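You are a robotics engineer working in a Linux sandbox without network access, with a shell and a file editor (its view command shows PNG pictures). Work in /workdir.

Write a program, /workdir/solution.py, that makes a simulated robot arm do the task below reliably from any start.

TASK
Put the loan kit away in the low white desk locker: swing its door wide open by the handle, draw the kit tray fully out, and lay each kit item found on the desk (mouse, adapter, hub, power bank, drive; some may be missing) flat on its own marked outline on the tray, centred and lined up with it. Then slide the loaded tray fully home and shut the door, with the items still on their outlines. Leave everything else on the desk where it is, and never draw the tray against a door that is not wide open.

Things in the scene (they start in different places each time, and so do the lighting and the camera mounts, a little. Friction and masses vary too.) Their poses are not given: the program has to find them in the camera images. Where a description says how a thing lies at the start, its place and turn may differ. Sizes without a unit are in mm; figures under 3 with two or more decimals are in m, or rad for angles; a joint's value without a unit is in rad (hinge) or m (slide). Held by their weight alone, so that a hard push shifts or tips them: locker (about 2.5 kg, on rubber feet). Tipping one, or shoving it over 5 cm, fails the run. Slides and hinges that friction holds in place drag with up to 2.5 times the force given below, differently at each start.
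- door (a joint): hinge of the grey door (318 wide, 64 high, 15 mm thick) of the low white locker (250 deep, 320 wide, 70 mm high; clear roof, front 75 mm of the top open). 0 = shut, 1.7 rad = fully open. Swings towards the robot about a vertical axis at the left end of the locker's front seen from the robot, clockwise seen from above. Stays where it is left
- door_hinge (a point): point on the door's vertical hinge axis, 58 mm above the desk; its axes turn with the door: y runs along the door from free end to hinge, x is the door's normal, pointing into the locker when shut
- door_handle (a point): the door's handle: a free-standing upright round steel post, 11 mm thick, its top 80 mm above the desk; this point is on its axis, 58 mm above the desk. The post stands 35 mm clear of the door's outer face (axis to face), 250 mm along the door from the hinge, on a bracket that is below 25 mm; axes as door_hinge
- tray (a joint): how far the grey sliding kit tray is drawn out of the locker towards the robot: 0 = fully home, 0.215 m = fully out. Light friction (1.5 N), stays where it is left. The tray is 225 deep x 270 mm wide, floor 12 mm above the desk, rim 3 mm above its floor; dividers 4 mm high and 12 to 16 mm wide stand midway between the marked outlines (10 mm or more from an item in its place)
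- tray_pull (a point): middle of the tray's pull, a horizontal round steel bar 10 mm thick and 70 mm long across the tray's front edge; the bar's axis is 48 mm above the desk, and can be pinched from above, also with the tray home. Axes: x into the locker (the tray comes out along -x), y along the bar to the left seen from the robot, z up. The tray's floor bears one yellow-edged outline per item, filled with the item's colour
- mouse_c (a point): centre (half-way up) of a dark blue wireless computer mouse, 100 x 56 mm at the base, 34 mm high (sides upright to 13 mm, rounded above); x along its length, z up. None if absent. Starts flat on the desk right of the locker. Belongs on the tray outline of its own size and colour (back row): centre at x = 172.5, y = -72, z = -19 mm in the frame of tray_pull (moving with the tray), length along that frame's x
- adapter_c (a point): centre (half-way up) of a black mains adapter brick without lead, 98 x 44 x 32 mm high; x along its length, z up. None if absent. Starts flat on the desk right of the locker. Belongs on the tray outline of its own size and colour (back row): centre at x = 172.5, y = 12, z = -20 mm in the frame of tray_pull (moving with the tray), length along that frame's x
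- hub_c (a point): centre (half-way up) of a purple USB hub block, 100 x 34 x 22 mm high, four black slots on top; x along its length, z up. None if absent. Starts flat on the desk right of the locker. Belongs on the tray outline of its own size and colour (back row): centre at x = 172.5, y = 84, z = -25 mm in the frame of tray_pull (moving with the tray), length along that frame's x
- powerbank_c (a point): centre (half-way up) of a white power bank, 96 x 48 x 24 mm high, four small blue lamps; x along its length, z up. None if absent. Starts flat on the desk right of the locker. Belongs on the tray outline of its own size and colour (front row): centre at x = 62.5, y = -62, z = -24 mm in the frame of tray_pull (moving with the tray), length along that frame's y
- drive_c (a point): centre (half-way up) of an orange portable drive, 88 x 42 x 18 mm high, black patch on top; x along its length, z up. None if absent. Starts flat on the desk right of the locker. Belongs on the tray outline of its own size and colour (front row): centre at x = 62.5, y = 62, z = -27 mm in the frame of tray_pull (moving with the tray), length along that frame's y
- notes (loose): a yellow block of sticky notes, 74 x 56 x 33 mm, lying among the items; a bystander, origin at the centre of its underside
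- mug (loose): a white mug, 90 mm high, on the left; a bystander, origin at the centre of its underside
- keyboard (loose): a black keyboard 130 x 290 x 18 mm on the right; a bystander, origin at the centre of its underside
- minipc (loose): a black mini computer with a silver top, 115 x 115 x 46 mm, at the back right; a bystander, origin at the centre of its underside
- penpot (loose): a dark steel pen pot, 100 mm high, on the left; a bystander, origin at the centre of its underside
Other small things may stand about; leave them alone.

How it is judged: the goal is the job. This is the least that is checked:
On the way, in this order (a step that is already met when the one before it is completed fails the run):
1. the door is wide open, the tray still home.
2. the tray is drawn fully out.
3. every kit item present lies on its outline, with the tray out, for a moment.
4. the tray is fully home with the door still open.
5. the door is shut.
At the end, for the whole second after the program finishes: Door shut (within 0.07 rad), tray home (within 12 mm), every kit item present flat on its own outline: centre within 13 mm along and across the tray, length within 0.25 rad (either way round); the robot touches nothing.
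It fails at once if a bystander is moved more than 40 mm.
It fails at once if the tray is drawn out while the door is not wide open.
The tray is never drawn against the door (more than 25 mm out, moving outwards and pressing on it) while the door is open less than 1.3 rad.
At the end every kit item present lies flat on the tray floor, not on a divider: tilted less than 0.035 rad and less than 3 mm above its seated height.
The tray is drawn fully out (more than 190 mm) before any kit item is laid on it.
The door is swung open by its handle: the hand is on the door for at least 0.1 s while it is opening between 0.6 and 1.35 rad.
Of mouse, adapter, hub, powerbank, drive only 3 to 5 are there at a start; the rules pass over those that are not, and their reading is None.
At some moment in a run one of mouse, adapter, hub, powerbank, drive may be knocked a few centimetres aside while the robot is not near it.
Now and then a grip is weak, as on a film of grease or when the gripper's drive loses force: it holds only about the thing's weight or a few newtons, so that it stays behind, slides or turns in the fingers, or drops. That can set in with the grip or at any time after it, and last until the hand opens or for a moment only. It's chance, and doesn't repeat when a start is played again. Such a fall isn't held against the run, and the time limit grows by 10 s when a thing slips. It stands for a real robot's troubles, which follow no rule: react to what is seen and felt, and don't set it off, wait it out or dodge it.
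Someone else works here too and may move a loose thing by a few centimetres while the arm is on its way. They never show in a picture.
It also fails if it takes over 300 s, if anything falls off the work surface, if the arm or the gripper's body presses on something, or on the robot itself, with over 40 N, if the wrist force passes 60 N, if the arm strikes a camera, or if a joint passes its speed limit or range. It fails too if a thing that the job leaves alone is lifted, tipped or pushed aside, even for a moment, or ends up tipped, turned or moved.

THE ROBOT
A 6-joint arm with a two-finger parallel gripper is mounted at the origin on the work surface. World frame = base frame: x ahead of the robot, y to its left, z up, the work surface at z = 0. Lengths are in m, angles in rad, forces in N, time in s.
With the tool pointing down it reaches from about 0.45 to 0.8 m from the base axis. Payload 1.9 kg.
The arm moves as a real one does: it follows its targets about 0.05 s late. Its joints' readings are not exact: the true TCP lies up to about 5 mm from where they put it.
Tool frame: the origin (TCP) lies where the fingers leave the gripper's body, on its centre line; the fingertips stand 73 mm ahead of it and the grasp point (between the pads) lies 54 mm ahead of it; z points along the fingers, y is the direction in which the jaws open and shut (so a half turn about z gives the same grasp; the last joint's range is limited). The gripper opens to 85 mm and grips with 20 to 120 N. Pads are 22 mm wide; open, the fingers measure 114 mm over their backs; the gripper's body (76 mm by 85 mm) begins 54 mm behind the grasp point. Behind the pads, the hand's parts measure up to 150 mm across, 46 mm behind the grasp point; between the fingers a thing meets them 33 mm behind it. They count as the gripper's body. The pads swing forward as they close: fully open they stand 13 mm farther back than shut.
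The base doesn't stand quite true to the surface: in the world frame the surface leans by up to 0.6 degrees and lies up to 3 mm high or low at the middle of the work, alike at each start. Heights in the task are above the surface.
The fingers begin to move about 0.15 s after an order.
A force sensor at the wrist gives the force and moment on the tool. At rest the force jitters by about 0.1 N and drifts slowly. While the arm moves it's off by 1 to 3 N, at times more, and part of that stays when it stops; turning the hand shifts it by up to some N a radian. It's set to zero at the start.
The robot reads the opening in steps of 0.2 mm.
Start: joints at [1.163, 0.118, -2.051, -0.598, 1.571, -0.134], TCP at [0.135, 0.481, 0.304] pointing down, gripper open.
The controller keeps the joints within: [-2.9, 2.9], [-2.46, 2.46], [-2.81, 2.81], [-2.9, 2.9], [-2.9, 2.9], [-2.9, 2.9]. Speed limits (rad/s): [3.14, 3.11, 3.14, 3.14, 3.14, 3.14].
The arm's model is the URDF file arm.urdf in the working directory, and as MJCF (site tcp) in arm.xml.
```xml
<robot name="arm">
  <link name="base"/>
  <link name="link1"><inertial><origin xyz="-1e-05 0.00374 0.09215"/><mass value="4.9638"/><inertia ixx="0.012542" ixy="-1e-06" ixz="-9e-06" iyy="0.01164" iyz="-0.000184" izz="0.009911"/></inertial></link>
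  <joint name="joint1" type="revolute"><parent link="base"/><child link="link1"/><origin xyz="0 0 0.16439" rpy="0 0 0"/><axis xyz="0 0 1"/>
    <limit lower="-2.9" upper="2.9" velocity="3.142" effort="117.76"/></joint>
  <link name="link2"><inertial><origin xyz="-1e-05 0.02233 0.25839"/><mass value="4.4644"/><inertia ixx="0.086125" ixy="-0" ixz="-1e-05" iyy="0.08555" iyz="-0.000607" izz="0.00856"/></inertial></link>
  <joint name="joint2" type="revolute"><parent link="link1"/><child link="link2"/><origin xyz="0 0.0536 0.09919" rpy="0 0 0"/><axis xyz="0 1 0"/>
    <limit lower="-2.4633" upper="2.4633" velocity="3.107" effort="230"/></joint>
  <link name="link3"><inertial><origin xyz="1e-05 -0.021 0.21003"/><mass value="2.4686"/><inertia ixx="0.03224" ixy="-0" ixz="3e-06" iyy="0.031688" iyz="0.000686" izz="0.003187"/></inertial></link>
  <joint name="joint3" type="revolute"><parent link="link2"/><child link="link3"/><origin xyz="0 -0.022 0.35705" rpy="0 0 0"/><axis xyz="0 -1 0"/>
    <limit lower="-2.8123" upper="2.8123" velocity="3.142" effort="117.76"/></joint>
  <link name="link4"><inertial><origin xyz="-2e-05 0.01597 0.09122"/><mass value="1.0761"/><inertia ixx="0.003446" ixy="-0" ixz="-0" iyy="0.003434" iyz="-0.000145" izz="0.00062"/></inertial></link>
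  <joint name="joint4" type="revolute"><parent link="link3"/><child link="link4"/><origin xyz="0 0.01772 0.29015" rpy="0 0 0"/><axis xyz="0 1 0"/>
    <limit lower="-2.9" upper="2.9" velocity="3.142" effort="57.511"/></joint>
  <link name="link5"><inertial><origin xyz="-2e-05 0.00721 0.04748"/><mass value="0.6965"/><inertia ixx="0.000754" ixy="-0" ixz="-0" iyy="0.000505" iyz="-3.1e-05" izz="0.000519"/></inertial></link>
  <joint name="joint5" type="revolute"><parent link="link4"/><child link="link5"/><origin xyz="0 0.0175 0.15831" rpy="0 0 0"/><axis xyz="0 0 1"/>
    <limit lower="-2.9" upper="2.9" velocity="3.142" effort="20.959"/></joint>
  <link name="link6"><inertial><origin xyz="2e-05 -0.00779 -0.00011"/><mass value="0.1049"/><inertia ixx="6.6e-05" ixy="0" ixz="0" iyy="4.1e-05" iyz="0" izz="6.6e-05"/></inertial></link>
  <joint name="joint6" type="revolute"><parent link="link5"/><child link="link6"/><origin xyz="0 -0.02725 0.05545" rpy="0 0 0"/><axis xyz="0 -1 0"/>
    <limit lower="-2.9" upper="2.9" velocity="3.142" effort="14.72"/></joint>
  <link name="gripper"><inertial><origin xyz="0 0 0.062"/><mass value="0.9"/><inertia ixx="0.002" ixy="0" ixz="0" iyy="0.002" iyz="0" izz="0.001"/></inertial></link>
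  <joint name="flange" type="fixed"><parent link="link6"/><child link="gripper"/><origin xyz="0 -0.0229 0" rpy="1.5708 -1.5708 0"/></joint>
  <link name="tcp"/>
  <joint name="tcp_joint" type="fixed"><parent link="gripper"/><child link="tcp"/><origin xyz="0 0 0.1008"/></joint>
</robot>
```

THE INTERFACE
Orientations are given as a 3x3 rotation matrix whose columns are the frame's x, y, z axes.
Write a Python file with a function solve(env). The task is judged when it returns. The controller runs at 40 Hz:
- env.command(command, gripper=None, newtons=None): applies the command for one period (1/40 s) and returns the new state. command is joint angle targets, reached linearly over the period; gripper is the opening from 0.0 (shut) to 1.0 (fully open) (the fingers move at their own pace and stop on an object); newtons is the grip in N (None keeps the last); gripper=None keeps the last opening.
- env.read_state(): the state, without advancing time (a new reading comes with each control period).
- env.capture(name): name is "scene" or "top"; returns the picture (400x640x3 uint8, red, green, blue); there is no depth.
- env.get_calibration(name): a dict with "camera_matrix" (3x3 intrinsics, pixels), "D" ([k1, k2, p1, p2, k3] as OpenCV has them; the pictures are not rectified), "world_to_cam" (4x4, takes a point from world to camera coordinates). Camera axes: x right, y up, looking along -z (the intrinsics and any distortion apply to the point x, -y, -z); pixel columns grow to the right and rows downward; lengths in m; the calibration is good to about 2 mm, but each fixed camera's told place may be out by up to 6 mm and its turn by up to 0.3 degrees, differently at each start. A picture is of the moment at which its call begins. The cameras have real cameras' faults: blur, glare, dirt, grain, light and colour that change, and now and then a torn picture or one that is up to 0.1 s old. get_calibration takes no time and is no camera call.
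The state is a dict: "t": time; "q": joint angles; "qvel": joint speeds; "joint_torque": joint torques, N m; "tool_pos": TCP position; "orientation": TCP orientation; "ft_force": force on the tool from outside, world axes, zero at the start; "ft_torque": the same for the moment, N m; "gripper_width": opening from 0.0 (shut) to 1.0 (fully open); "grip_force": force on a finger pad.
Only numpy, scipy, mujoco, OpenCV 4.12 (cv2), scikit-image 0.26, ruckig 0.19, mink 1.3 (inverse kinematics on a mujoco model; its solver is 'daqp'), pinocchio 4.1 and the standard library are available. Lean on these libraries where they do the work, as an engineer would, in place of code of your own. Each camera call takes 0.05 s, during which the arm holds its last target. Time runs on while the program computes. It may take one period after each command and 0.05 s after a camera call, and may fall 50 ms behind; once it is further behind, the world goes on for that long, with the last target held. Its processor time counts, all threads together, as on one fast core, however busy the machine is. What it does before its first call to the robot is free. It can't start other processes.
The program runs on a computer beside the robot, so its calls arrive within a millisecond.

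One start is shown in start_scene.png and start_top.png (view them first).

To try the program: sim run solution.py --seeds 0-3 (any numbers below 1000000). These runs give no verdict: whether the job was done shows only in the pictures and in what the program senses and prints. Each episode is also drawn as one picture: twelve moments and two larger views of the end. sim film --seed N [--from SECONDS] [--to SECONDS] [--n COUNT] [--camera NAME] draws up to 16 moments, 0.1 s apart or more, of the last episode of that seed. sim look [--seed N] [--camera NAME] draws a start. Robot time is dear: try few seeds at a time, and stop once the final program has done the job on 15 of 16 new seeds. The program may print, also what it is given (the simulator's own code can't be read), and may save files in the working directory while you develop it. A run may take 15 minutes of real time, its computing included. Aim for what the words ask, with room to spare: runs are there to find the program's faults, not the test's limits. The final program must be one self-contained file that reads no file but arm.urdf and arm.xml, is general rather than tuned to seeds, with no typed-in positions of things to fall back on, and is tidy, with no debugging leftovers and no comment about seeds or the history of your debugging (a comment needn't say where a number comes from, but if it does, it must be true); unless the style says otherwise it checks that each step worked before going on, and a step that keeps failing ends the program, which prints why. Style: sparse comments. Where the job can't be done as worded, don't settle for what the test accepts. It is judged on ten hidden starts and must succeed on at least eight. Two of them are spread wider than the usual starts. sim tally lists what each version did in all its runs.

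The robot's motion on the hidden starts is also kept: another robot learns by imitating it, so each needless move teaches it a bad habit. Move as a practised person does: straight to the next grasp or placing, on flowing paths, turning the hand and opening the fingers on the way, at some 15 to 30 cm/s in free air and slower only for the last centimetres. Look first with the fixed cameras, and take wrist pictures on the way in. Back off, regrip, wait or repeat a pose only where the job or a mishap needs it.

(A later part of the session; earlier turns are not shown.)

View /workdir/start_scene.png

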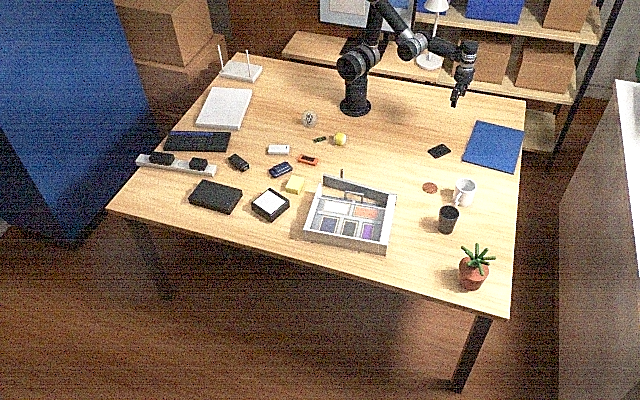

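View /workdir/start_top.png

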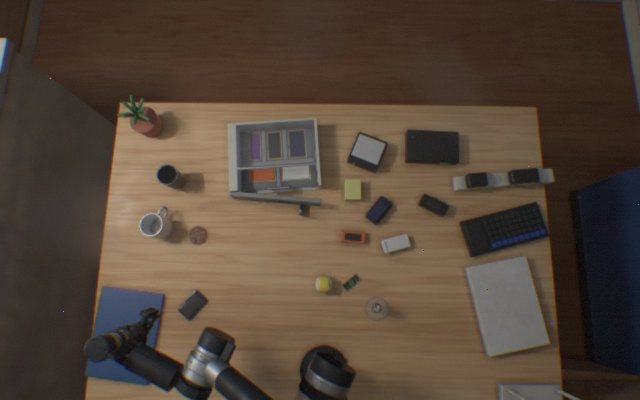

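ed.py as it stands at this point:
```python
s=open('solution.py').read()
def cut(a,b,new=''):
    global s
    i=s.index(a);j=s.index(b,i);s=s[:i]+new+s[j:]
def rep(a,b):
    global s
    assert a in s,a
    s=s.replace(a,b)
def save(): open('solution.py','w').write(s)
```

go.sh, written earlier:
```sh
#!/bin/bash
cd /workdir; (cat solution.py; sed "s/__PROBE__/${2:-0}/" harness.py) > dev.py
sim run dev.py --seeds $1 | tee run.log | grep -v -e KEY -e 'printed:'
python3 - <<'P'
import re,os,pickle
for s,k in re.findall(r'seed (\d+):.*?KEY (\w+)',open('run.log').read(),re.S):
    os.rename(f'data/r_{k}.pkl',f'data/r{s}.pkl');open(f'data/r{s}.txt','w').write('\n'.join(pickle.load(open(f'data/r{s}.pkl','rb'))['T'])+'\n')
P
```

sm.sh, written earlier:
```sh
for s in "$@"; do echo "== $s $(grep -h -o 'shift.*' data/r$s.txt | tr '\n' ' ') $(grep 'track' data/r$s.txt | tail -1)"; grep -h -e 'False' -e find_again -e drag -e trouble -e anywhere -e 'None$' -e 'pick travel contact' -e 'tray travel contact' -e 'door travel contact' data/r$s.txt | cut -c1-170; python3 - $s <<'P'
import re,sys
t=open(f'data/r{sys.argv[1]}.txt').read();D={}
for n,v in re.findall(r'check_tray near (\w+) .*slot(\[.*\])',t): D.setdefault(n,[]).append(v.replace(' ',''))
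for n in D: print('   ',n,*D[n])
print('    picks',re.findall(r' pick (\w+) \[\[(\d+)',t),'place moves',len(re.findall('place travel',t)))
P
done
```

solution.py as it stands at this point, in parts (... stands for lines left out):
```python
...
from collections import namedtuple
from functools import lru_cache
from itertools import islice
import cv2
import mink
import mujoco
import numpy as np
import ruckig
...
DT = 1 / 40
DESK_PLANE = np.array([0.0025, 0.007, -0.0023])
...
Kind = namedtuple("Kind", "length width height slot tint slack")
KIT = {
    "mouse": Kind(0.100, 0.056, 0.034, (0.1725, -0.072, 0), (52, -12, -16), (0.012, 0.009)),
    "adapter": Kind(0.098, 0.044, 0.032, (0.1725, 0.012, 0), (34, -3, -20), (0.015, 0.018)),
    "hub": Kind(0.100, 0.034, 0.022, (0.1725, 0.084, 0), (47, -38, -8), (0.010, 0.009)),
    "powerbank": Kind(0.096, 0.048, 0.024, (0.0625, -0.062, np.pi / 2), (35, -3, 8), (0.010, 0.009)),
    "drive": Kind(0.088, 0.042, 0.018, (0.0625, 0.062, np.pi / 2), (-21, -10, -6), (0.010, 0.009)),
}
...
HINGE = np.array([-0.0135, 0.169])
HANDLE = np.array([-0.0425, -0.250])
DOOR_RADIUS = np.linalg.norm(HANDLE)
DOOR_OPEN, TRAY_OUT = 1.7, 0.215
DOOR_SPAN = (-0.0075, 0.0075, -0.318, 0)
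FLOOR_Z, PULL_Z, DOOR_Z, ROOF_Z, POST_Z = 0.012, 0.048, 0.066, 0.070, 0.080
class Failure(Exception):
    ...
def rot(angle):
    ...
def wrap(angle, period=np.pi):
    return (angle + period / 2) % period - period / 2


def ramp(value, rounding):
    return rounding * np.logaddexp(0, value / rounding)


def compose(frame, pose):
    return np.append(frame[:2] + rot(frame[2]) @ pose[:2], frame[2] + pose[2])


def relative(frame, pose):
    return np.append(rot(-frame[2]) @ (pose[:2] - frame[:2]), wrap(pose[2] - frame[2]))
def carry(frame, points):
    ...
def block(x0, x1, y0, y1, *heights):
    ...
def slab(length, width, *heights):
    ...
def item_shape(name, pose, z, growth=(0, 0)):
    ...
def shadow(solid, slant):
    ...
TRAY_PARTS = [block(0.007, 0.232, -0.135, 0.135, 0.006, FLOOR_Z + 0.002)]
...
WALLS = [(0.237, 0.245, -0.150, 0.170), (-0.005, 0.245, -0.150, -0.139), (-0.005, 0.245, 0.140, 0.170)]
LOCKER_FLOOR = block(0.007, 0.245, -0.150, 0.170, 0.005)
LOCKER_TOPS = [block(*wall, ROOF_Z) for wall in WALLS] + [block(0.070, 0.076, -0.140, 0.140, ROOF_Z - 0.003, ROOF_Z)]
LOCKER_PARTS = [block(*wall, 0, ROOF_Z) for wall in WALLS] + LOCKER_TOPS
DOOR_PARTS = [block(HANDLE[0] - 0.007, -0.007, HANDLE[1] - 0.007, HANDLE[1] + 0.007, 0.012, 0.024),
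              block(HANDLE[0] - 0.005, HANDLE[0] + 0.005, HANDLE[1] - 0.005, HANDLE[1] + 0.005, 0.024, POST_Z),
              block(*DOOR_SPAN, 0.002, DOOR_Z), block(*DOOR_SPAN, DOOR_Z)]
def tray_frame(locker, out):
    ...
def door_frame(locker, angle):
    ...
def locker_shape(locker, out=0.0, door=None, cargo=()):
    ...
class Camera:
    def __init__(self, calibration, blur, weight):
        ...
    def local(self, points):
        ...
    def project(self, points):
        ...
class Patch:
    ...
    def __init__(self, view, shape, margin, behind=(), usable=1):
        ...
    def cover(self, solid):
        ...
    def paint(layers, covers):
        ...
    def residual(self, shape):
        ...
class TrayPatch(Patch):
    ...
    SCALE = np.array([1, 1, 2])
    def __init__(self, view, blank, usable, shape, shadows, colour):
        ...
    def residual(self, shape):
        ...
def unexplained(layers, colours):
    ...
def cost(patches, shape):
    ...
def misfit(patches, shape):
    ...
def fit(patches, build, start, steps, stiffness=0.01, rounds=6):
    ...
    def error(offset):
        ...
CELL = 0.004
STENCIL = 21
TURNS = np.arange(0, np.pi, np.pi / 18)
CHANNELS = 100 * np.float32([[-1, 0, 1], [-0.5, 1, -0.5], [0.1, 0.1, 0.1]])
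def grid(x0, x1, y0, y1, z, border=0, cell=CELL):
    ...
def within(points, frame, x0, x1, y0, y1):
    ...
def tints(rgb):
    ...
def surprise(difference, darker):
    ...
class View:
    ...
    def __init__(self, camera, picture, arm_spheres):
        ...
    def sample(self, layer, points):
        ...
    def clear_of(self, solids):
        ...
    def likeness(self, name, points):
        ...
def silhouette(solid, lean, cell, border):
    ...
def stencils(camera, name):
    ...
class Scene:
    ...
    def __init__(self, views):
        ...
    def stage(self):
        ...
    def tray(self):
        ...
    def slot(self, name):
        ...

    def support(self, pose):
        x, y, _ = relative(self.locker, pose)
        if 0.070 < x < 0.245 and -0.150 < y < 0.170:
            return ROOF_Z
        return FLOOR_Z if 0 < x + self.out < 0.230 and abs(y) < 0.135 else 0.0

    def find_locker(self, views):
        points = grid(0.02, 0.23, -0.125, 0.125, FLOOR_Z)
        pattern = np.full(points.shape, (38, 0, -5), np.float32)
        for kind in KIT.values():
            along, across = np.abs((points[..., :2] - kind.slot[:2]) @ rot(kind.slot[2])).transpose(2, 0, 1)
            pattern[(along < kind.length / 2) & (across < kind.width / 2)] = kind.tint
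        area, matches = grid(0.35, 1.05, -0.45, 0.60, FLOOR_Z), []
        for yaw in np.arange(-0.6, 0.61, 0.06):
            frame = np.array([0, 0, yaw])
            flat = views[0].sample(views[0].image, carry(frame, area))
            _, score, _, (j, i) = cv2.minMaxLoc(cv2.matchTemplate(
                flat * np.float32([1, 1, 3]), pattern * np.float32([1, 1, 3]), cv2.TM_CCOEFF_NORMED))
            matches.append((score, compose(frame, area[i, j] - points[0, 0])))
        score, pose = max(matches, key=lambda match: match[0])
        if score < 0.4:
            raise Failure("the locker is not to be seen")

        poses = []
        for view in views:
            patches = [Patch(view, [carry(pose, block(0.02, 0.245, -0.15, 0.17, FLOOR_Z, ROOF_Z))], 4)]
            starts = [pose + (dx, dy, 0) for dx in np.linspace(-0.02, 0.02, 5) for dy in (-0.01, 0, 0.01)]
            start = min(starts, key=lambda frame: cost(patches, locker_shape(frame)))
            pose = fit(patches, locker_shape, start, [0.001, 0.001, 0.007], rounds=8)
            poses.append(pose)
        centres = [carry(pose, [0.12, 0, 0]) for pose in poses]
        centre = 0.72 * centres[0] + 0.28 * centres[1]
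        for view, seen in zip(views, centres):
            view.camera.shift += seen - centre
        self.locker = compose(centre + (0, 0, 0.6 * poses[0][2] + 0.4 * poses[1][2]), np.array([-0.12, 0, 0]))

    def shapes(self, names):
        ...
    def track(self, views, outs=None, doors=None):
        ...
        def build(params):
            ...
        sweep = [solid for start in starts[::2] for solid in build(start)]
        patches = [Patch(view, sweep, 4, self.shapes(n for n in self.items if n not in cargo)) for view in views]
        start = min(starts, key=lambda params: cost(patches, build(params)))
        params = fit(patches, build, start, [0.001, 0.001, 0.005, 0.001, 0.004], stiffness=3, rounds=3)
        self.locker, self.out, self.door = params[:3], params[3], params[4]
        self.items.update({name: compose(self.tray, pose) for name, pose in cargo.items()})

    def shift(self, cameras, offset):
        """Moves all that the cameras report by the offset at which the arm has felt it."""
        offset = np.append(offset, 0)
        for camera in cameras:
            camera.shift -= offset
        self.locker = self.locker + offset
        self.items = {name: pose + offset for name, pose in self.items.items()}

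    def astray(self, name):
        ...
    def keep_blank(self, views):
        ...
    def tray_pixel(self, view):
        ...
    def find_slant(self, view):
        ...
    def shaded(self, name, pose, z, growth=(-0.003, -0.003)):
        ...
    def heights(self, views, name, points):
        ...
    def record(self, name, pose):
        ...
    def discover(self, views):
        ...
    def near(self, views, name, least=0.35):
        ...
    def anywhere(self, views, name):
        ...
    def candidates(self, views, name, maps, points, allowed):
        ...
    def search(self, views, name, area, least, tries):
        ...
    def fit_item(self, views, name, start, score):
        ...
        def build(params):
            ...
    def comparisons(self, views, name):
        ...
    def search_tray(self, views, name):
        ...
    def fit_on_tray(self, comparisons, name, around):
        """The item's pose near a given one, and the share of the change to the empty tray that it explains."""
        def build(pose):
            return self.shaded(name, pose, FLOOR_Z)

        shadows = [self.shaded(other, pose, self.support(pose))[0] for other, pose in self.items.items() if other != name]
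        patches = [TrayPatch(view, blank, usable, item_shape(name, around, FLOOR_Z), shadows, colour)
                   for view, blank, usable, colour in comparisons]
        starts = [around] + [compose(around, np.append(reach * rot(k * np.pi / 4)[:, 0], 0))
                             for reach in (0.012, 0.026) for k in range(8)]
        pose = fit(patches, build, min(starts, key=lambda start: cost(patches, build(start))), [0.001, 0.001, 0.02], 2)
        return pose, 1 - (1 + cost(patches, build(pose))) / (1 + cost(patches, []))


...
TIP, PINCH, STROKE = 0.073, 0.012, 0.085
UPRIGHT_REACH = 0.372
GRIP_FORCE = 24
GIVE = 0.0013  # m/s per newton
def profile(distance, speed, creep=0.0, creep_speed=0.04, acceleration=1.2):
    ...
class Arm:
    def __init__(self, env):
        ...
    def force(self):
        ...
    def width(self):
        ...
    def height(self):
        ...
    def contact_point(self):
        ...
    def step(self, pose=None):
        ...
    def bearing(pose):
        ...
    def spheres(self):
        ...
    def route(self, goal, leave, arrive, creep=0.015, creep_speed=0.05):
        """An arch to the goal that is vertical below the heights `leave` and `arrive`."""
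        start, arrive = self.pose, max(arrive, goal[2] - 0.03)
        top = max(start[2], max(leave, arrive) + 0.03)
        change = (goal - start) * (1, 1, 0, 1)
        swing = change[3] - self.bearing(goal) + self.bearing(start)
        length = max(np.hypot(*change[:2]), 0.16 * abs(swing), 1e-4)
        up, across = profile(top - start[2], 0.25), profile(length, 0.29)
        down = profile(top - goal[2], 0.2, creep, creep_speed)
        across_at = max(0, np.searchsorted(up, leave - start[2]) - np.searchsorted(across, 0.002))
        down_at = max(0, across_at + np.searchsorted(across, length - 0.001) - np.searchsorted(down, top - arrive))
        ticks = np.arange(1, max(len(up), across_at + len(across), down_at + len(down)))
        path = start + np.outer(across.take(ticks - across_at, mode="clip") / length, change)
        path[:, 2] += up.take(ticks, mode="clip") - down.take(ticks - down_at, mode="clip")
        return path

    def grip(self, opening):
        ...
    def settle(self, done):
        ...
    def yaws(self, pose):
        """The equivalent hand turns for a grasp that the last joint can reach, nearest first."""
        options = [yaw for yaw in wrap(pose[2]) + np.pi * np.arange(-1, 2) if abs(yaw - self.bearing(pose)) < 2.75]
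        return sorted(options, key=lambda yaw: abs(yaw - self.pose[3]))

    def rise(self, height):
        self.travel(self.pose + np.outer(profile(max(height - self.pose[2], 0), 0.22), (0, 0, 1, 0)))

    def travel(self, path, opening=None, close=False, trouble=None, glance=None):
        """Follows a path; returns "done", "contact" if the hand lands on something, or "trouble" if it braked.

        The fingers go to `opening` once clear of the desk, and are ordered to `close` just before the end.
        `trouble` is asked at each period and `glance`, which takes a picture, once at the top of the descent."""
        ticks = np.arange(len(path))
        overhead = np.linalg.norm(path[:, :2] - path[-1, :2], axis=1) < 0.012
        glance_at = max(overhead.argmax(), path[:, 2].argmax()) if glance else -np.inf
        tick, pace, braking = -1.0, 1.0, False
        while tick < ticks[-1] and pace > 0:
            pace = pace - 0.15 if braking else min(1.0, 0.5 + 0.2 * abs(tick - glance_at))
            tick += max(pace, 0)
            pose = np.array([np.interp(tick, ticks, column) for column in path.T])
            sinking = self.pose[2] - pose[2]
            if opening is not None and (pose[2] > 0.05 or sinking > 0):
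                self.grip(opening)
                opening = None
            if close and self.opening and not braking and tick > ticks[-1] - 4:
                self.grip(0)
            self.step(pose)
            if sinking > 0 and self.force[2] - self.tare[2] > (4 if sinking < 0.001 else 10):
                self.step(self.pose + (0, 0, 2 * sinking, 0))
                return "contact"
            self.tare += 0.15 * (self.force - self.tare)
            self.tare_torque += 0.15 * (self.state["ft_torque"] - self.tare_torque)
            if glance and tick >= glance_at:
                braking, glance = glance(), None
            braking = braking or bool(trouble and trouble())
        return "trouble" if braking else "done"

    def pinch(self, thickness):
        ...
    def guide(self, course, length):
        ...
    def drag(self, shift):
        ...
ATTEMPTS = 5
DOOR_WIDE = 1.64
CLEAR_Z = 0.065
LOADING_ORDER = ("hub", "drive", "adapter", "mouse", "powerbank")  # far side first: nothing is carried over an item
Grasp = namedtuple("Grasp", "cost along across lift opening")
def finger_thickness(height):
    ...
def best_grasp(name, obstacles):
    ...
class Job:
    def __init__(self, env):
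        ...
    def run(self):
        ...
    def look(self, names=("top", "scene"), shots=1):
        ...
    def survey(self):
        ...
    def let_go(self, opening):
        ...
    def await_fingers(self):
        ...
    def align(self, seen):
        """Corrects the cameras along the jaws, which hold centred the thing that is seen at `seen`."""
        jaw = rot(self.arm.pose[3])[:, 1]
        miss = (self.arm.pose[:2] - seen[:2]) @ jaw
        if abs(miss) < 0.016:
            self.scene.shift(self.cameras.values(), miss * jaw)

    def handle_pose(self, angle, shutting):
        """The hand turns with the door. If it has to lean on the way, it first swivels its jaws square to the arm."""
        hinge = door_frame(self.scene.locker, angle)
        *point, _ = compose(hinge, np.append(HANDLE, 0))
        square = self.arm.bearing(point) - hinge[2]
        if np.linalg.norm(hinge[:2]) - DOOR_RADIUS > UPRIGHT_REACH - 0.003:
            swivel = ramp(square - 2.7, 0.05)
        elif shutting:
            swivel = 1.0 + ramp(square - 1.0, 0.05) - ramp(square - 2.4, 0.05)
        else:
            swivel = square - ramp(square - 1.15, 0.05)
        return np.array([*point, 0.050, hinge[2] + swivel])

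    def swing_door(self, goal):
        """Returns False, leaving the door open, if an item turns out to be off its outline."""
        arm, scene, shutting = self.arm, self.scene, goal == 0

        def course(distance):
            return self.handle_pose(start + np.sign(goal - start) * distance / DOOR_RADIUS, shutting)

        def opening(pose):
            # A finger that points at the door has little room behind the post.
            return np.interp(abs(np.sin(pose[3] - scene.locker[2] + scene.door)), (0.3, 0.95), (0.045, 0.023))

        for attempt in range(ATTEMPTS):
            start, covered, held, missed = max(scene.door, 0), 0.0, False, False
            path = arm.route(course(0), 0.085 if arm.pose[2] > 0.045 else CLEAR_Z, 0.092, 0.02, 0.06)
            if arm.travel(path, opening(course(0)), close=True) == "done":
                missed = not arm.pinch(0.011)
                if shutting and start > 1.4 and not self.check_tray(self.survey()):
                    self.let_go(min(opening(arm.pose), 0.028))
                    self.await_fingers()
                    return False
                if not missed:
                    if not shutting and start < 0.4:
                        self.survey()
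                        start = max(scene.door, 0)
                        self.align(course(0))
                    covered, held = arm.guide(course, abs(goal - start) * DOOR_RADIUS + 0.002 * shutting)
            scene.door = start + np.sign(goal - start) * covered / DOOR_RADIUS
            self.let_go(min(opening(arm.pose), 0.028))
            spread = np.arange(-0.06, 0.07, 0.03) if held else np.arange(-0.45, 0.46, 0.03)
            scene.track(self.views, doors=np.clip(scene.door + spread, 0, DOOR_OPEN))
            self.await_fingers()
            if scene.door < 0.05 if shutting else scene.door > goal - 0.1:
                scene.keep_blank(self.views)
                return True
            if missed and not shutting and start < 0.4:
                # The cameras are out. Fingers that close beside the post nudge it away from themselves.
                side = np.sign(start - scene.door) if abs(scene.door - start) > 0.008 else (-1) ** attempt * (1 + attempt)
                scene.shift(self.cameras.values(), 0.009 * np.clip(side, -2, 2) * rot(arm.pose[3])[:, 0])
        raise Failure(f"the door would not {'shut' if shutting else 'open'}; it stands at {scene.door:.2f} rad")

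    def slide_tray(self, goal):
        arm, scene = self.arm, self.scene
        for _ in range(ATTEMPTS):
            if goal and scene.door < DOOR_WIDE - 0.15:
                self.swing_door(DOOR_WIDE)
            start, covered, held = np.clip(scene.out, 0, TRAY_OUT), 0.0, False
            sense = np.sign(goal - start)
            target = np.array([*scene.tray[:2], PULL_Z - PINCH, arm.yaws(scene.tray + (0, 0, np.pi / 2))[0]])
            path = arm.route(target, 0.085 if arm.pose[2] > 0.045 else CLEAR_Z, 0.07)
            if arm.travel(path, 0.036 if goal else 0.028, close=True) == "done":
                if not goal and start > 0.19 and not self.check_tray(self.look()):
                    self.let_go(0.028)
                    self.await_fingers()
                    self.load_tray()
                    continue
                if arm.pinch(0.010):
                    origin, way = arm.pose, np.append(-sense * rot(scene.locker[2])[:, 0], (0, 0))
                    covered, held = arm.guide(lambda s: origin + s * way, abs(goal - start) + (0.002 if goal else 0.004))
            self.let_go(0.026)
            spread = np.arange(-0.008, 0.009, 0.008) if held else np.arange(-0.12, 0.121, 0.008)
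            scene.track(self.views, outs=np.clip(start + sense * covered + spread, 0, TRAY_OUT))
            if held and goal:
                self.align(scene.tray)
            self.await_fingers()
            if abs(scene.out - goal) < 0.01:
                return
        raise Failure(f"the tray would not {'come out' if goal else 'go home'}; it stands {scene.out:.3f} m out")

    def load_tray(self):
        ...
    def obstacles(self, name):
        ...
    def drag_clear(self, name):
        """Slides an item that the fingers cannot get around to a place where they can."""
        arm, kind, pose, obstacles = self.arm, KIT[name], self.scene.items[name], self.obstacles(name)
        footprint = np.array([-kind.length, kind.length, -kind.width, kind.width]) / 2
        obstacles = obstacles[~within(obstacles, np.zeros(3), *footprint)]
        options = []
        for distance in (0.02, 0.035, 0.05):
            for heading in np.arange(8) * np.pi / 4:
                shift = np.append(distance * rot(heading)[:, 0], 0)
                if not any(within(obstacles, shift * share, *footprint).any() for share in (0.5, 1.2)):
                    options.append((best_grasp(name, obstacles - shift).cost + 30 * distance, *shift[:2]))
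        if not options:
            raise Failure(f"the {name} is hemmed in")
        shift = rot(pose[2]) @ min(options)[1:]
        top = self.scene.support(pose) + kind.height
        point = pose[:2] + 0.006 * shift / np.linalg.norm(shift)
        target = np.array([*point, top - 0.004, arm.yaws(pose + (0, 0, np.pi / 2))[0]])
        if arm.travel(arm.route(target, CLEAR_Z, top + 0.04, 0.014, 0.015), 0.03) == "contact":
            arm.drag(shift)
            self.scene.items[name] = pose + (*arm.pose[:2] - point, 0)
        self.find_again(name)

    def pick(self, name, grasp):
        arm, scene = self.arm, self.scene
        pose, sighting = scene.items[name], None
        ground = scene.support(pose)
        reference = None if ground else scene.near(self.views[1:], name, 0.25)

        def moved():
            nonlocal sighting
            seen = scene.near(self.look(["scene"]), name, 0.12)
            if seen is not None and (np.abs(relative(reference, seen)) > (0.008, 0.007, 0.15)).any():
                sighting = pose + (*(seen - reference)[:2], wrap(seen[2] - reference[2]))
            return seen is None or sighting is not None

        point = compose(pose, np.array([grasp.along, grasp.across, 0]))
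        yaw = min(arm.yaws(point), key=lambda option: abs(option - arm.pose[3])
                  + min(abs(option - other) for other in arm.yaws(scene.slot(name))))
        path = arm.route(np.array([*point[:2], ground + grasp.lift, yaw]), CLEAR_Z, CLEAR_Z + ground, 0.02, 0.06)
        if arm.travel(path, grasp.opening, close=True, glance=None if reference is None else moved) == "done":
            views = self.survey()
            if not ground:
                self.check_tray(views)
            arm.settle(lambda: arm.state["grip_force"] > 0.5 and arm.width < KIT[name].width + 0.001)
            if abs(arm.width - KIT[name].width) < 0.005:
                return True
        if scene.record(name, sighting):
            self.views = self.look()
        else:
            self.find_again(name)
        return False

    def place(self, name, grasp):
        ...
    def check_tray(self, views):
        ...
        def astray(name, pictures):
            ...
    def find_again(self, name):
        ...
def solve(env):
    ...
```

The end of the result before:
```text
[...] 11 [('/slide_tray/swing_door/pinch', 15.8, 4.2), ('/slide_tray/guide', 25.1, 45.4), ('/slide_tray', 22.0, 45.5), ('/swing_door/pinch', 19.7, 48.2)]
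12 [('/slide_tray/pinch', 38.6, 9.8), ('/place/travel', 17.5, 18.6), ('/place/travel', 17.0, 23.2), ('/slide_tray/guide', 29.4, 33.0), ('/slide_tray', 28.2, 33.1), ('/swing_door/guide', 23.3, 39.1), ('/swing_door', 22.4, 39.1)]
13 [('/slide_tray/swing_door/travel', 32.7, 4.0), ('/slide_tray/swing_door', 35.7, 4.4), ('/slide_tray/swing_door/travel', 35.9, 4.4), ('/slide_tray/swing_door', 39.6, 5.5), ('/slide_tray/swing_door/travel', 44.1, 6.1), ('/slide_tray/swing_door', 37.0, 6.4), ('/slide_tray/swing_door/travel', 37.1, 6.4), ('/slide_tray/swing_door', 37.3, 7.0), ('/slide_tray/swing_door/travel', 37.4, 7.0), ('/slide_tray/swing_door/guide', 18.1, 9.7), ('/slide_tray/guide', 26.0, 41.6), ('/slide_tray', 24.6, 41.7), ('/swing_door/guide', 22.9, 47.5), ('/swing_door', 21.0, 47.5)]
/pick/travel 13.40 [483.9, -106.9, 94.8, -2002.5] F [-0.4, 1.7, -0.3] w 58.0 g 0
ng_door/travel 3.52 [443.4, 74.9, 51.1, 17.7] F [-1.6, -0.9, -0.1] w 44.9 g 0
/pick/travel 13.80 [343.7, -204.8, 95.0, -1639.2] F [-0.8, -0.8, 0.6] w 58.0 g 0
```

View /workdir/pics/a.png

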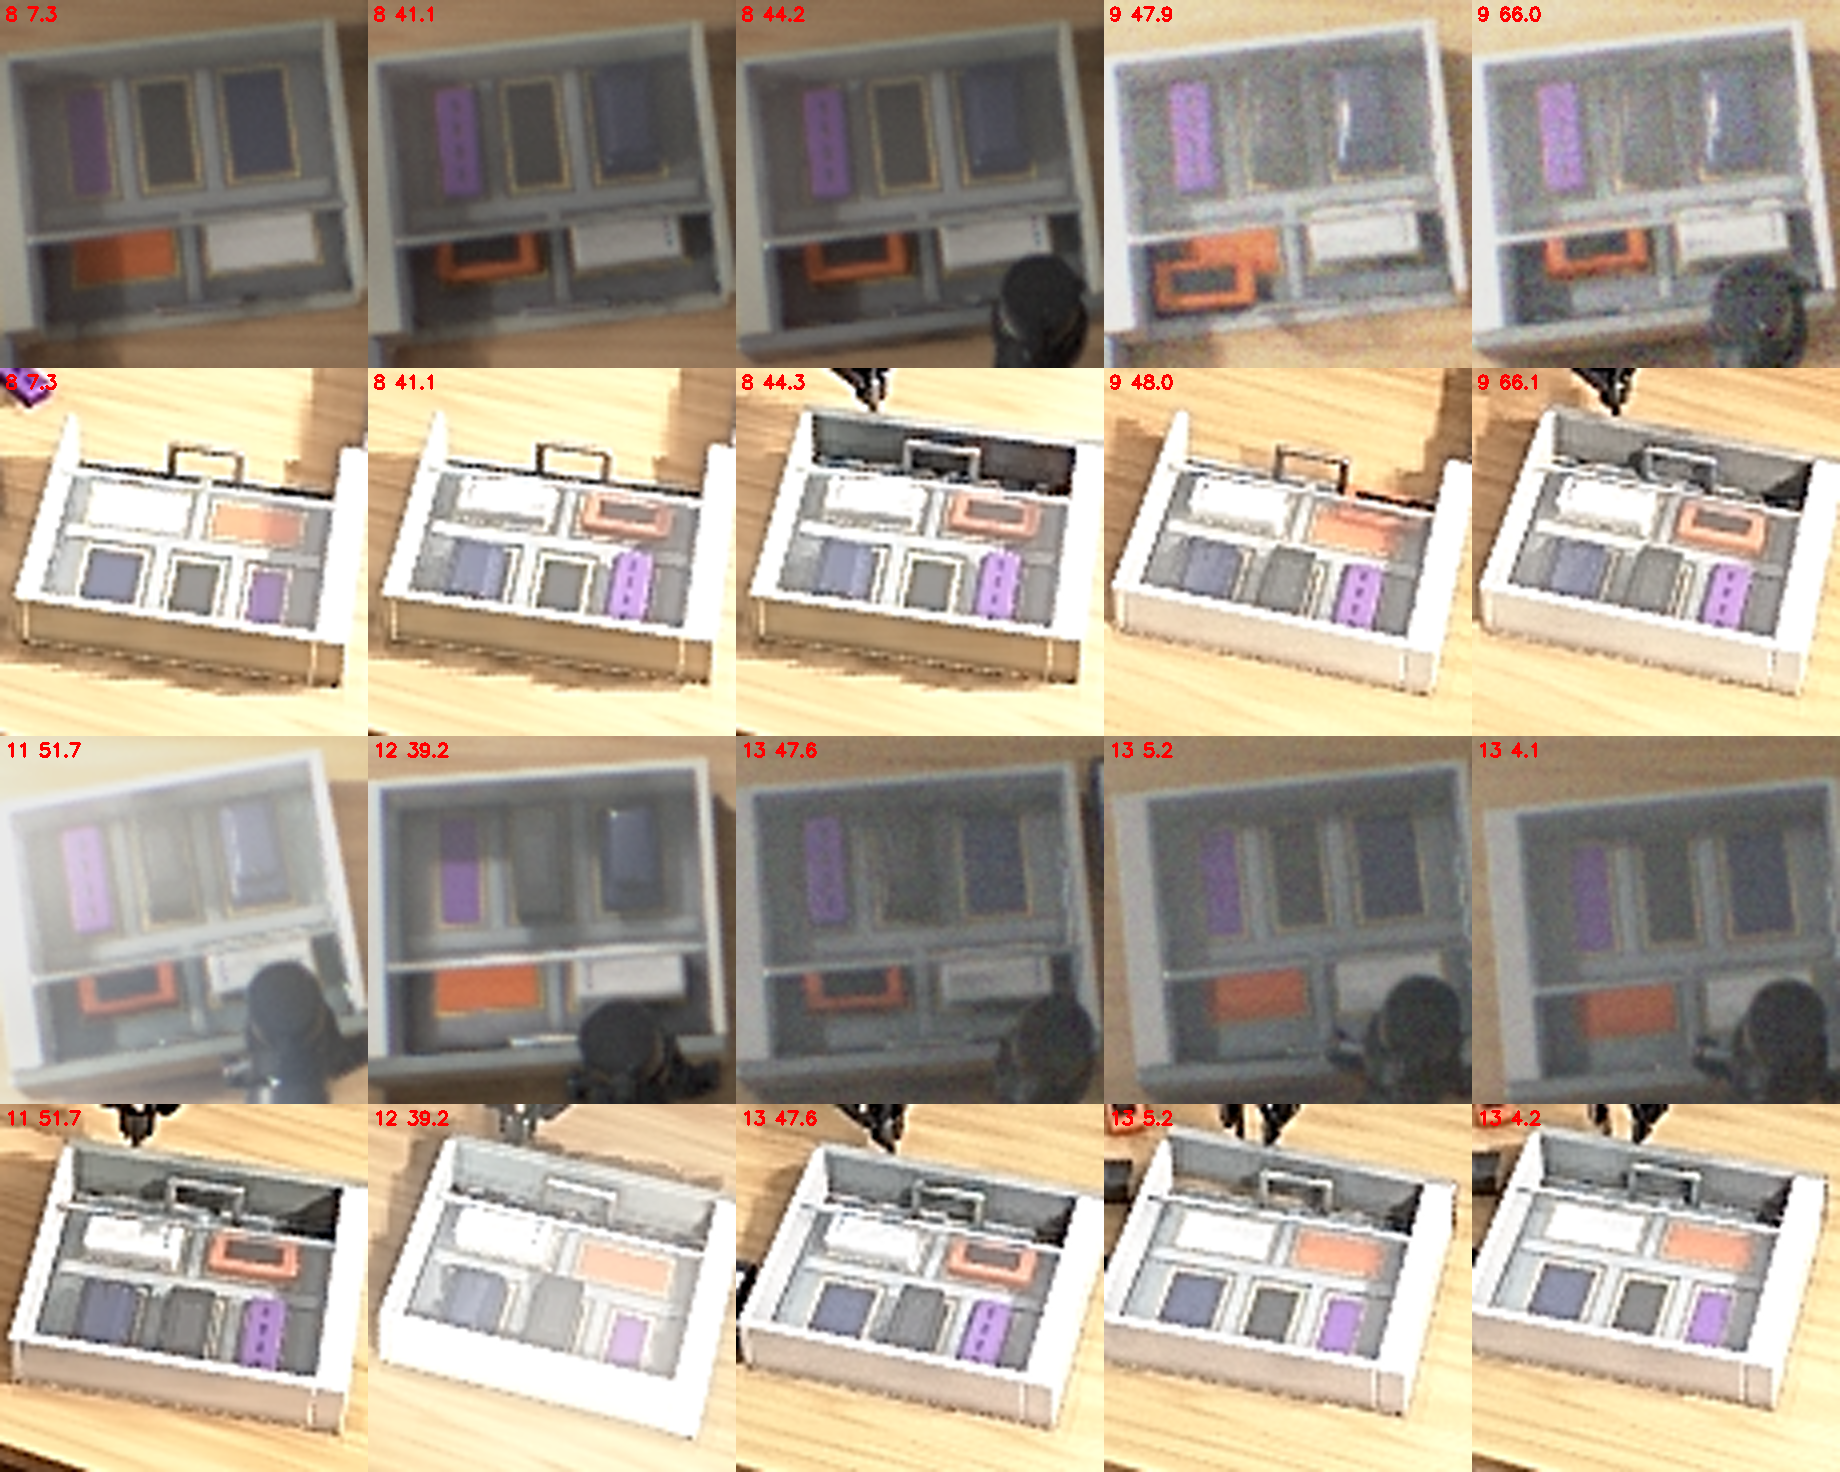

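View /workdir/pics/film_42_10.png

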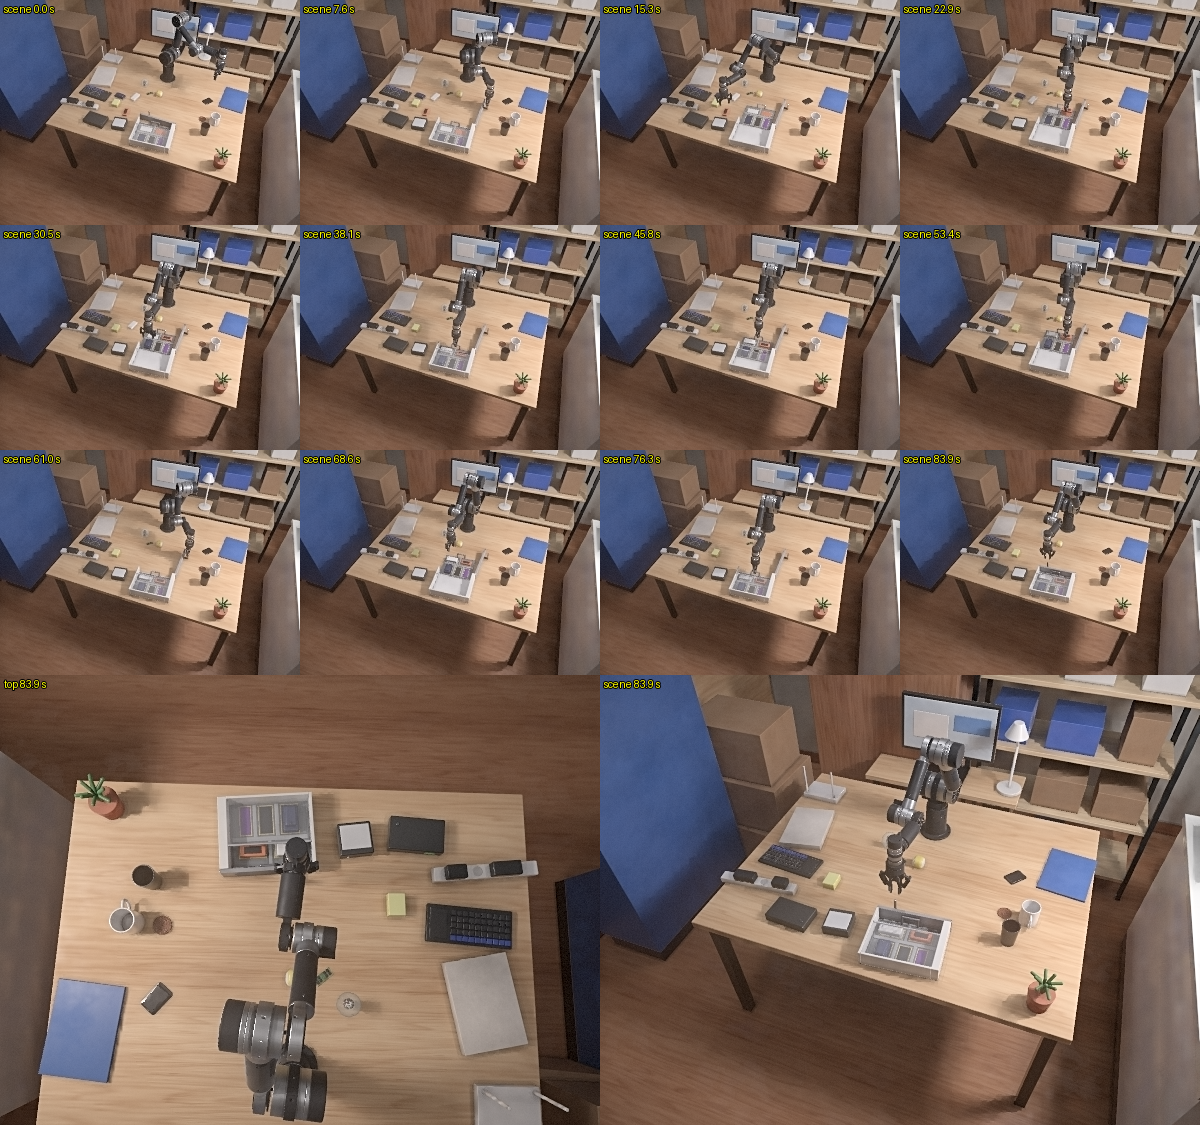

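```bash
cd /workdir; python3 - <<'E'
from ed import *
cut("        if 0.070 < x < 0.245","    def find_locker",'''        if 0 < x + self.out < 0.235 and abs(y) < 0.137:
            return FLOOR_Z
        return ROOF_Z if 0.070 < x < 0.245 and -0.150 < y < 0.170 else 0.0

''')
rep("    def shift(self",'''    def displacement(self, views):
        """Roughly how far the locker has been moved since it was last tracked."""
        patches = [Patch(view, [carry(self.locker, block(0.03, 0.245, -0.15, 0.17, 0, ROOF_Z))], 8) for view in views]
        return min(star(0.009, 0.02, 0.033, 0.048), key=lambda shift: cost(patches, locker_shape(self.locker + shift, self.out)))

    def relocate(self, views):
        for _ in range(3):
            shift = self.displacement(views)
            if not shift.any():
                break
            self.items = {name: pose + shift * bool(self.support(pose)) for name, pose in self.items.items()}
            self.locker = self.locker + shift

    def shift(self''')
rep("def compose(",'''def star(*distances):
    """No shift, and shifts (x, y, 0) by each distance in eight directions."""
    return [np.zeros(3)] + [np.append(d * rot(k * np.pi / 4)[:, 0], 0) for d in distances for k in range(8)]


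def compose(''')
cut("        starts = [around] +","        pose = fit(patches, build, min(","        starts = [compose(around, shift) for shift in star(0.012, 0.026)]\n")
cut("        options = []\n        for distance in","        if not options",'''        options = [(best_grasp(name, obstacles - shift).cost + 30 * np.linalg.norm(shift), *shift[:2])
                   for shift in star(0.02, 0.035, 0.05)[1:]
                   if not any(within(obstacles, shift * share, *footprint).any() for share in (0.5, 1.2))]
''')
rep("glance=None):","glance=None, glance_z=0.087):")
rep("once at the top of the descent.","once on coming down to `glance_z`.")
cut("        overhead =","        tick, pace",'''        glance_at = ticks[path[:, 2] >= min(glance_z, path[:, 2].max())][-1] if glance else -np.inf
''')
rep("    def handle_pose(",'''    def approach(self, target, arrive, opening):
        """Comes down on a handle of the locker and orders the fingers shut; if it has moved, finds it again."""
        arm, scene = self.arm, self.scene

        def moved():
            return scene.displacement(self.look(["scene"])).any()

        path = arm.route(target, 0.085 if arm.pose[2] > 0.045 else CLEAR_Z, arrive, 0.02, 0.06)
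        if arm.travel(path, opening, close=True, glance=None if self.laid else moved, glance_z=arrive + 0.012) == "done":
            return True
        arm.grip(opening)
        arm.rise(arrive + 0.005)
        self.views = self.look(shots=3)
        scene.relocate(self.views)
        scene.track(self.views, doors=np.clip(scene.door + np.arange(-0.09, 0.1, 0.03), 0, DOOR_OPEN))
        return False

    def handle_pose(''')
cut("            start, covered, held, missed =","            scene.door = start +",'''            start, covered, held = max(scene.door, 0), 0.0, False
            if not self.approach(course(0), 0.09, opening(course(0))):
                continue
            missed = not arm.pinch(0.011)
            if shutting and start > 1.4 and not self.check_tray(self.survey()):
                self.let_go(min(opening(arm.pose), 0.028))
                self.await_fingers()
                return False
            if not missed:
                if not shutting and start < 0.4:
                    self.survey()
                    start = max(scene.door, 0)
                    self.align(course(0))
                covered, held = arm.guide(course, abs(goal - start) * DOOR_RADIUS + 0.002 * shutting)
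''')
rep('''            spread = np.arange(-0.06, 0.07, 0.03) if held else np.arange(-0.45, 0.46, 0.03)
            scene.track(self.views, doors=np.clip(scene.door + spread, 0, DOOR_OPEN))
''','''            if not held:
                scene.relocate(self.views)
            spread = np.arange(-0.06, 0.07, 0.03) if held else np.arange(-0.45, 0.46, 0.03)
            scene.track(self.views, doors=np.clip(scene.door + spread, 0, DOOR_OPEN))
            if held and not shutting and opening(arm.pose) > 0.044:
                self.align(self.handle_pose(scene.door, shutting))
''')
cut("            target = np.array([*scene.tray[:2]","            spread = np.arange(-0.008",'''            # At home the tray can only give way outwards, so the hand errs on that side.
            pull = compose(scene.tray, np.array([-0.003 if start < 0.01 else 0, 0, np.pi / 2]))
            if not self.approach(np.array([*pull[:2], PULL_Z - PINCH, arm.yaws(pull)[0]]), 0.07, 0.03 if self.laid else 0.044):
                continue
            if not goal and start > 0.19 and not self.check_tray(self.look()):
                self.let_go(0.028)
                self.await_fingers()
                self.load_tray()
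                continue
            if arm.pinch(0.010):
                origin, way = arm.pose, np.append(-sense * rot(scene.locker[2])[:, 0], (0, 0))
                covered, held = arm.guide(lambda s: origin + s * way, abs(goal - start) + (0 if goal else 0.003))
            self.let_go(0.026)
''')
rep('''        reference = None if ground else scene.near(self.views[1:], name, 0.25)
''','''        before = None if ground else scene.near(self.views[1:], name, 0.25)
        reference, margin = (pose, 1.6) if before is None else (before, 1.0)
''')
cut("            if seen is not None and (np.abs","        point = compose(pose, np.array([grasp",'''            if seen is None:
                return before is not None
            if (np.abs(relative(reference, seen)) / margin > (0.008, 0.007, 0.15)).any():
                sighting = pose + (*(seen - reference)[:2], wrap(seen[2] - reference[2]))
            return sighting is not None

''')
rep("None if reference is None else moved","None if ground else moved")
rep("        top = max(start[2], max(leave, arrive) + 0.03)\n        change = (goal - start) * (1, 1, 0, 1)\n","        change = (goal - start) * (1, 1, 0, 1)\n        top = max(start[2], max(leave, arrive) + np.clip(0.25 * np.hypot(*change[:2]), 0.015, 0.03))\n")
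save()
E
OPENBLAS_NUM_THREADS=1 V=1 python3 t12.py 2 3 4 5 6 7 8 9 11 12 | grep -e ' open ' -e ' shut ' -e '^[5-8] \['; python3 - <<'E'
import pickle,numpy as np
A=[]
for s in (1,2,3,4,5,6,7,8,9,11,12,13):
    I=pickle.load(open(f'/workdir/data/r{s}.pkl','rb'))['I'];A.append([*[e for e in I if e['n']=='top'][-1]['shift'][:2],*[e for e in I if e['n']=='scene'][-1]['shift'][:2]])
A=np.array(A)*1000;print(A.round(1),A.mean(0),A.std(0))
for w in(.5,.6,.72,.85,1):e=w*A[:,:2]+(1-w)*A[:,2:];print(w,e.mean(0),e.std(0))
E
./go.sh 10-10; ./go.sh 13-13; bash sm.sh 10 13; head -12 data/r13.txt
```

```text
2 47.8 /swing_door shut m[-2, -3, 35]0.43 h[2, -1, 1]0.53 p[-2, -1, -9]0.27 d[-1, -1, -4]0.57
3 45.1 /swing_door shut m[11, -7, 41]0.60 h[4, -5, -4]0.59 p[-3, -4, 49]0.24 d[16, -4, 20]0.61!!
4 51.1 /swing_door shut m[8, -4, 44]0.65 a[14, -5, 59]0.64 h[13, -4, -25]0.55 p[-1, -3, -56]0.17
5 41.9 /swing_door shut m[6, 0, 46]0.49 a[7, -6, 34]0.63 d[-4, -3, 21]0.76
6 53.4 /swing_door shut a[-1, -1, -12]0.50 h[0, -2, 3]0.54 p[-2, 4, -95]0.15 d[0, -1, -10]0.50
7 45.4 /swing_door shut a[12, -10, 7]0.54 h[-7, -6, -38]0.65 p[-2, -3, 27]0.18
8 41.1 /swing_door shut m[5, -5, -7]0.59 h[-5, -5, -36]0.50 p[4, -2, -28]0.24 d[5, -2, -26]0.56
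8 44.2 /swing_door shut m[9, -4, -1]0.59 h[-3, -4, -28]0.51 p[4, -4, -26]0.22 d[6, -5, -15]0.60
9 47.9 /swing_door open m[16, -2, 20]0.30 a[19, -15, -20]0.41 h[12, 0, -11]0.49 p[0, -13, 47]0.20!! d[23, 18, -49]0.54!!
9 48.5 /swing_door open m[12, -2, 31]0.31 a[15, -1, 4]0.46 h[10, 0, -14]0.54 p[1, -11, 32]0.27!! d[23, 21, -38]0.57!!
9 62.7 /swing_door shut m[5, -4, -6]0.41 a[10, -4, -28]0.53 h[4, -2, -34]0.59 p[-1, -7, 8]0.28 d[-2, -6, 9]0.55
9 66.0 /swing_door shut m[9, -1, 10]0.32 a[12, -2, -29]0.50 h[5, -2, -19]0.57 p[0, -10, 25]0.18 d[-1, -8, 10]0.53
11 48.4 /swing_door shut m[3, 0, 15]0.58 a[4, -7, -43]0.65 h[1, 0, -17]0.66 p[1, -4, 56]0.27 d[0, -3, 14]0.53
11 51.7 /swing_door shut m[5, 0, 24]0.46 a[7, -7, -64]0.61 h[3, 0, -16]0.62 p[0, -9, -23]0.05 d[0, -5, 17]0.56
12 36.0 /swing_door shut m[2, -1, 61]0.53 a[-7, 0, -43]0.74 p[-2, -5, 25]0.33
12 39.2 /swing_door shut m[2, -1, 63]0.52 a[-8, -1, -28]0.75 p[-2, -7, 29]0.12
5 [3.8 2.9 2.9 1. ] 15.71 14.65
6 [3.6 2.9 2.9 0.8] 15.5 14.5
7 [4.1 2.7 3.  1. ] 16.38 15.3
8 [3.9 2.7 3.  0.8] 16.02 14.99
[[-1.3  4.6 12.  -2.1]
 [ 9.2  0.7  5.8 12.1]
 [ 0.8 -4.3  5.6 -0.1]
 [-3.6 -2.7 -6.1 -0.5]
 [ 1.1 -3.6 -2.7 -7.9]
 [-0.8 -3.6  8.2 -2.8]
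 [ 1.5 -4.3 -3.9  3.6]
 [ 2.  -2.5 11.6 -0.5]
 [ 5.6  1.5 -0.9  7.6]
 [-7.2 -3.1 -5.1 -8. ]
 [ 4.1  2.6 14.3  1.1]
 [ 5.9  1.3  2.   3. ]] [ 1.45156437 -1.12604016  3.40225731  0.45052834] [4.26930713 2.93229802 6.88453245 5.50158028]
0.5 [ 2.42691084 -0.33775591] [4.60502179 3.57724418]
0.6 [ 2.23184154 -0.49541276] [4.33052788 3.30079122]
0.72 [ 1.99775839 -0.68460098] [4.1274356  3.05192754]
0.85 [ 1.74416831 -0.88955489] [4.08455231 2.9093402 ]
1 [ 1.45156437 -1.12604016] [4.26930713 2.93229802]
seed 10: ran (64.38 s, 3.38 s of it while the program computed)
  peaks (forces smoothed over 0.04 s; joint_speed as a share of its limit): {'wrist_N': 23.57, 'joint_speed': 0.58}; upsets: ['powerbank knocked at 17.9 s']
    Put away: mouse, powerbank, drive
seed 10 drawn, picture: /workdir/pics/film_43_10.png
1 run
seed 13: ran (48.39 s, 2.89 s of it while the program computed)
  peaks (forces smoothed over 0.04 s; joint_speed as a share of its limit): {'wrist_N': 12.98, 'joint_speed': 0.6}; upsets: ['locker was moved 32 mm at 3.3 s']
    Put away: adapter, hub, powerbank, drive
seed 13 drawn, picture: /workdir/pics/film_44_13.png
1 run
== 10 shift [-0.  -0.7] shift [-0.9 -0. ] shift [-2.4 -0.2] shift [2.  0.2]  61.87 /swing_door track [652, 93, 81] out 0.2 door -0.001
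14.49 /pick travel trouble [592, -191, 85, -2923] dz 78.0 w 66.0
14.59  pick drive [[420, 0, 0, 7, 66]] False w 66.0
14.66  near drive 2 [(0.37, 0.19)] None
14.71 /pick near drive 1 [(0.49, 0.24), (0.36, 0.14)] None
15.88 /pick travel trouble [615, -198, 85, -1371] dz 78.0 w 65.2
15.98  pick drive [[420, 0, 0, 7, 65]] False w 65.2
16.05  near drive 2 [(0.44, 0.28)] None
46.01 /place travel trouble [511, 148, 23, -1474] dz 6.6 w 8.7
47.91 /place/find_again travel done [493, -84, 140, -1924] dz 0.0 w 54.0
48.38 /place/find_again anywhere drive 2 0 slot[1, 4, 27]
48.38 /place find_again drive [] None w 54.0
    drive [1,0,15] [2,-1,17] [1,0,-12] [3,-13,28] [3,-13,22] [1,-2,-2] [3,-6,10] [3,-7,9]
    mouse [0,-2,33] [0,-2,29] [9,-4,-4] [0,-2,38] [1,-2,17] [3,-2,22]
    powerbank [0,-1,42] [-1,-7,126] [-1,-1,35] [-1,-1,40] [-1,-3,-8]
    picks [('drive', '420'), ('drive', '420'), ('drive', '420'), ('mouse', '300'), ('powerbank', '420'), ('drive', '420'), ('drive', '420')] place moves 5
== 13 shift [-0.2 -0.8] shift [-4.3 -0.4]  45.95 /swing_door track [587, 5, 84] out 0.1 door -0.004
3.73 /slide_tray/swing_door travel trouble [555, -50, 101, -203] dz 50.5 w 44.9
25.10 /pick near adapter 1 [(0.55, 0.21), (0.33, 0.07)] None
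    hub [3,-2,28] [2,-2,44] [3,-2,32] [3,-2,43] [6,-1,-3] [7,-1,19]
    drive [2,0,15] [3,0,13] [2,0,8] [4,-4,25] [4,-5,30]
    adapter [4,0,16] [5,1,22] [0,-18,-38] [14,2,92]
    powerbank [-2,-1,39] [0,-4,25] [0,-8,64]
    picks [('hub', '420'), ('drive', '420'), ('adapter', '420'), ('powerbank', '420')] place moves 4
0.76  track [609, 31, 93] out -0.9 door 0.006
0.93  discover {'adapter': [639, -226, 1881], 'hub': [402, -270, 114], 'powerbank': [537, -360, 2228], 'drive': [507, -237, 539]}
3.73 /slide_tray/swing_door travel trouble [555, -50, 101, -203] dz 50.5 w 44.9
3.76 /slide_tray/swing_door travel done [555, -50, 101, -203] dz 0.0 w 44.9
4.47 /slide_tray/swing_door track [591, 5, 89] out -1.3 door -0.006
5.61 /slide_tray/swing_door travel done [543, -81, 50, -271] dz 0.0 w 43.1
5.91 /slide_tray/swing_door pinch w 9.9
6.08 /slide_tray/swing_door track [592, 5, 90] out -0.3 door -0.005
6.08 /slide_tray/swing_door shift [-0.2 -0.8]
9.11 /slide_tray/swing_door guide 415.9/415.9 True off [0, -1, -1, 1]
9.33 /slide_tray/swing_door track [589, 5, 85] out -2.8 door 1.623
11.74 /slide_tray travel done [589, 5, 36, -1486] dz 0.0 w 44.1
```

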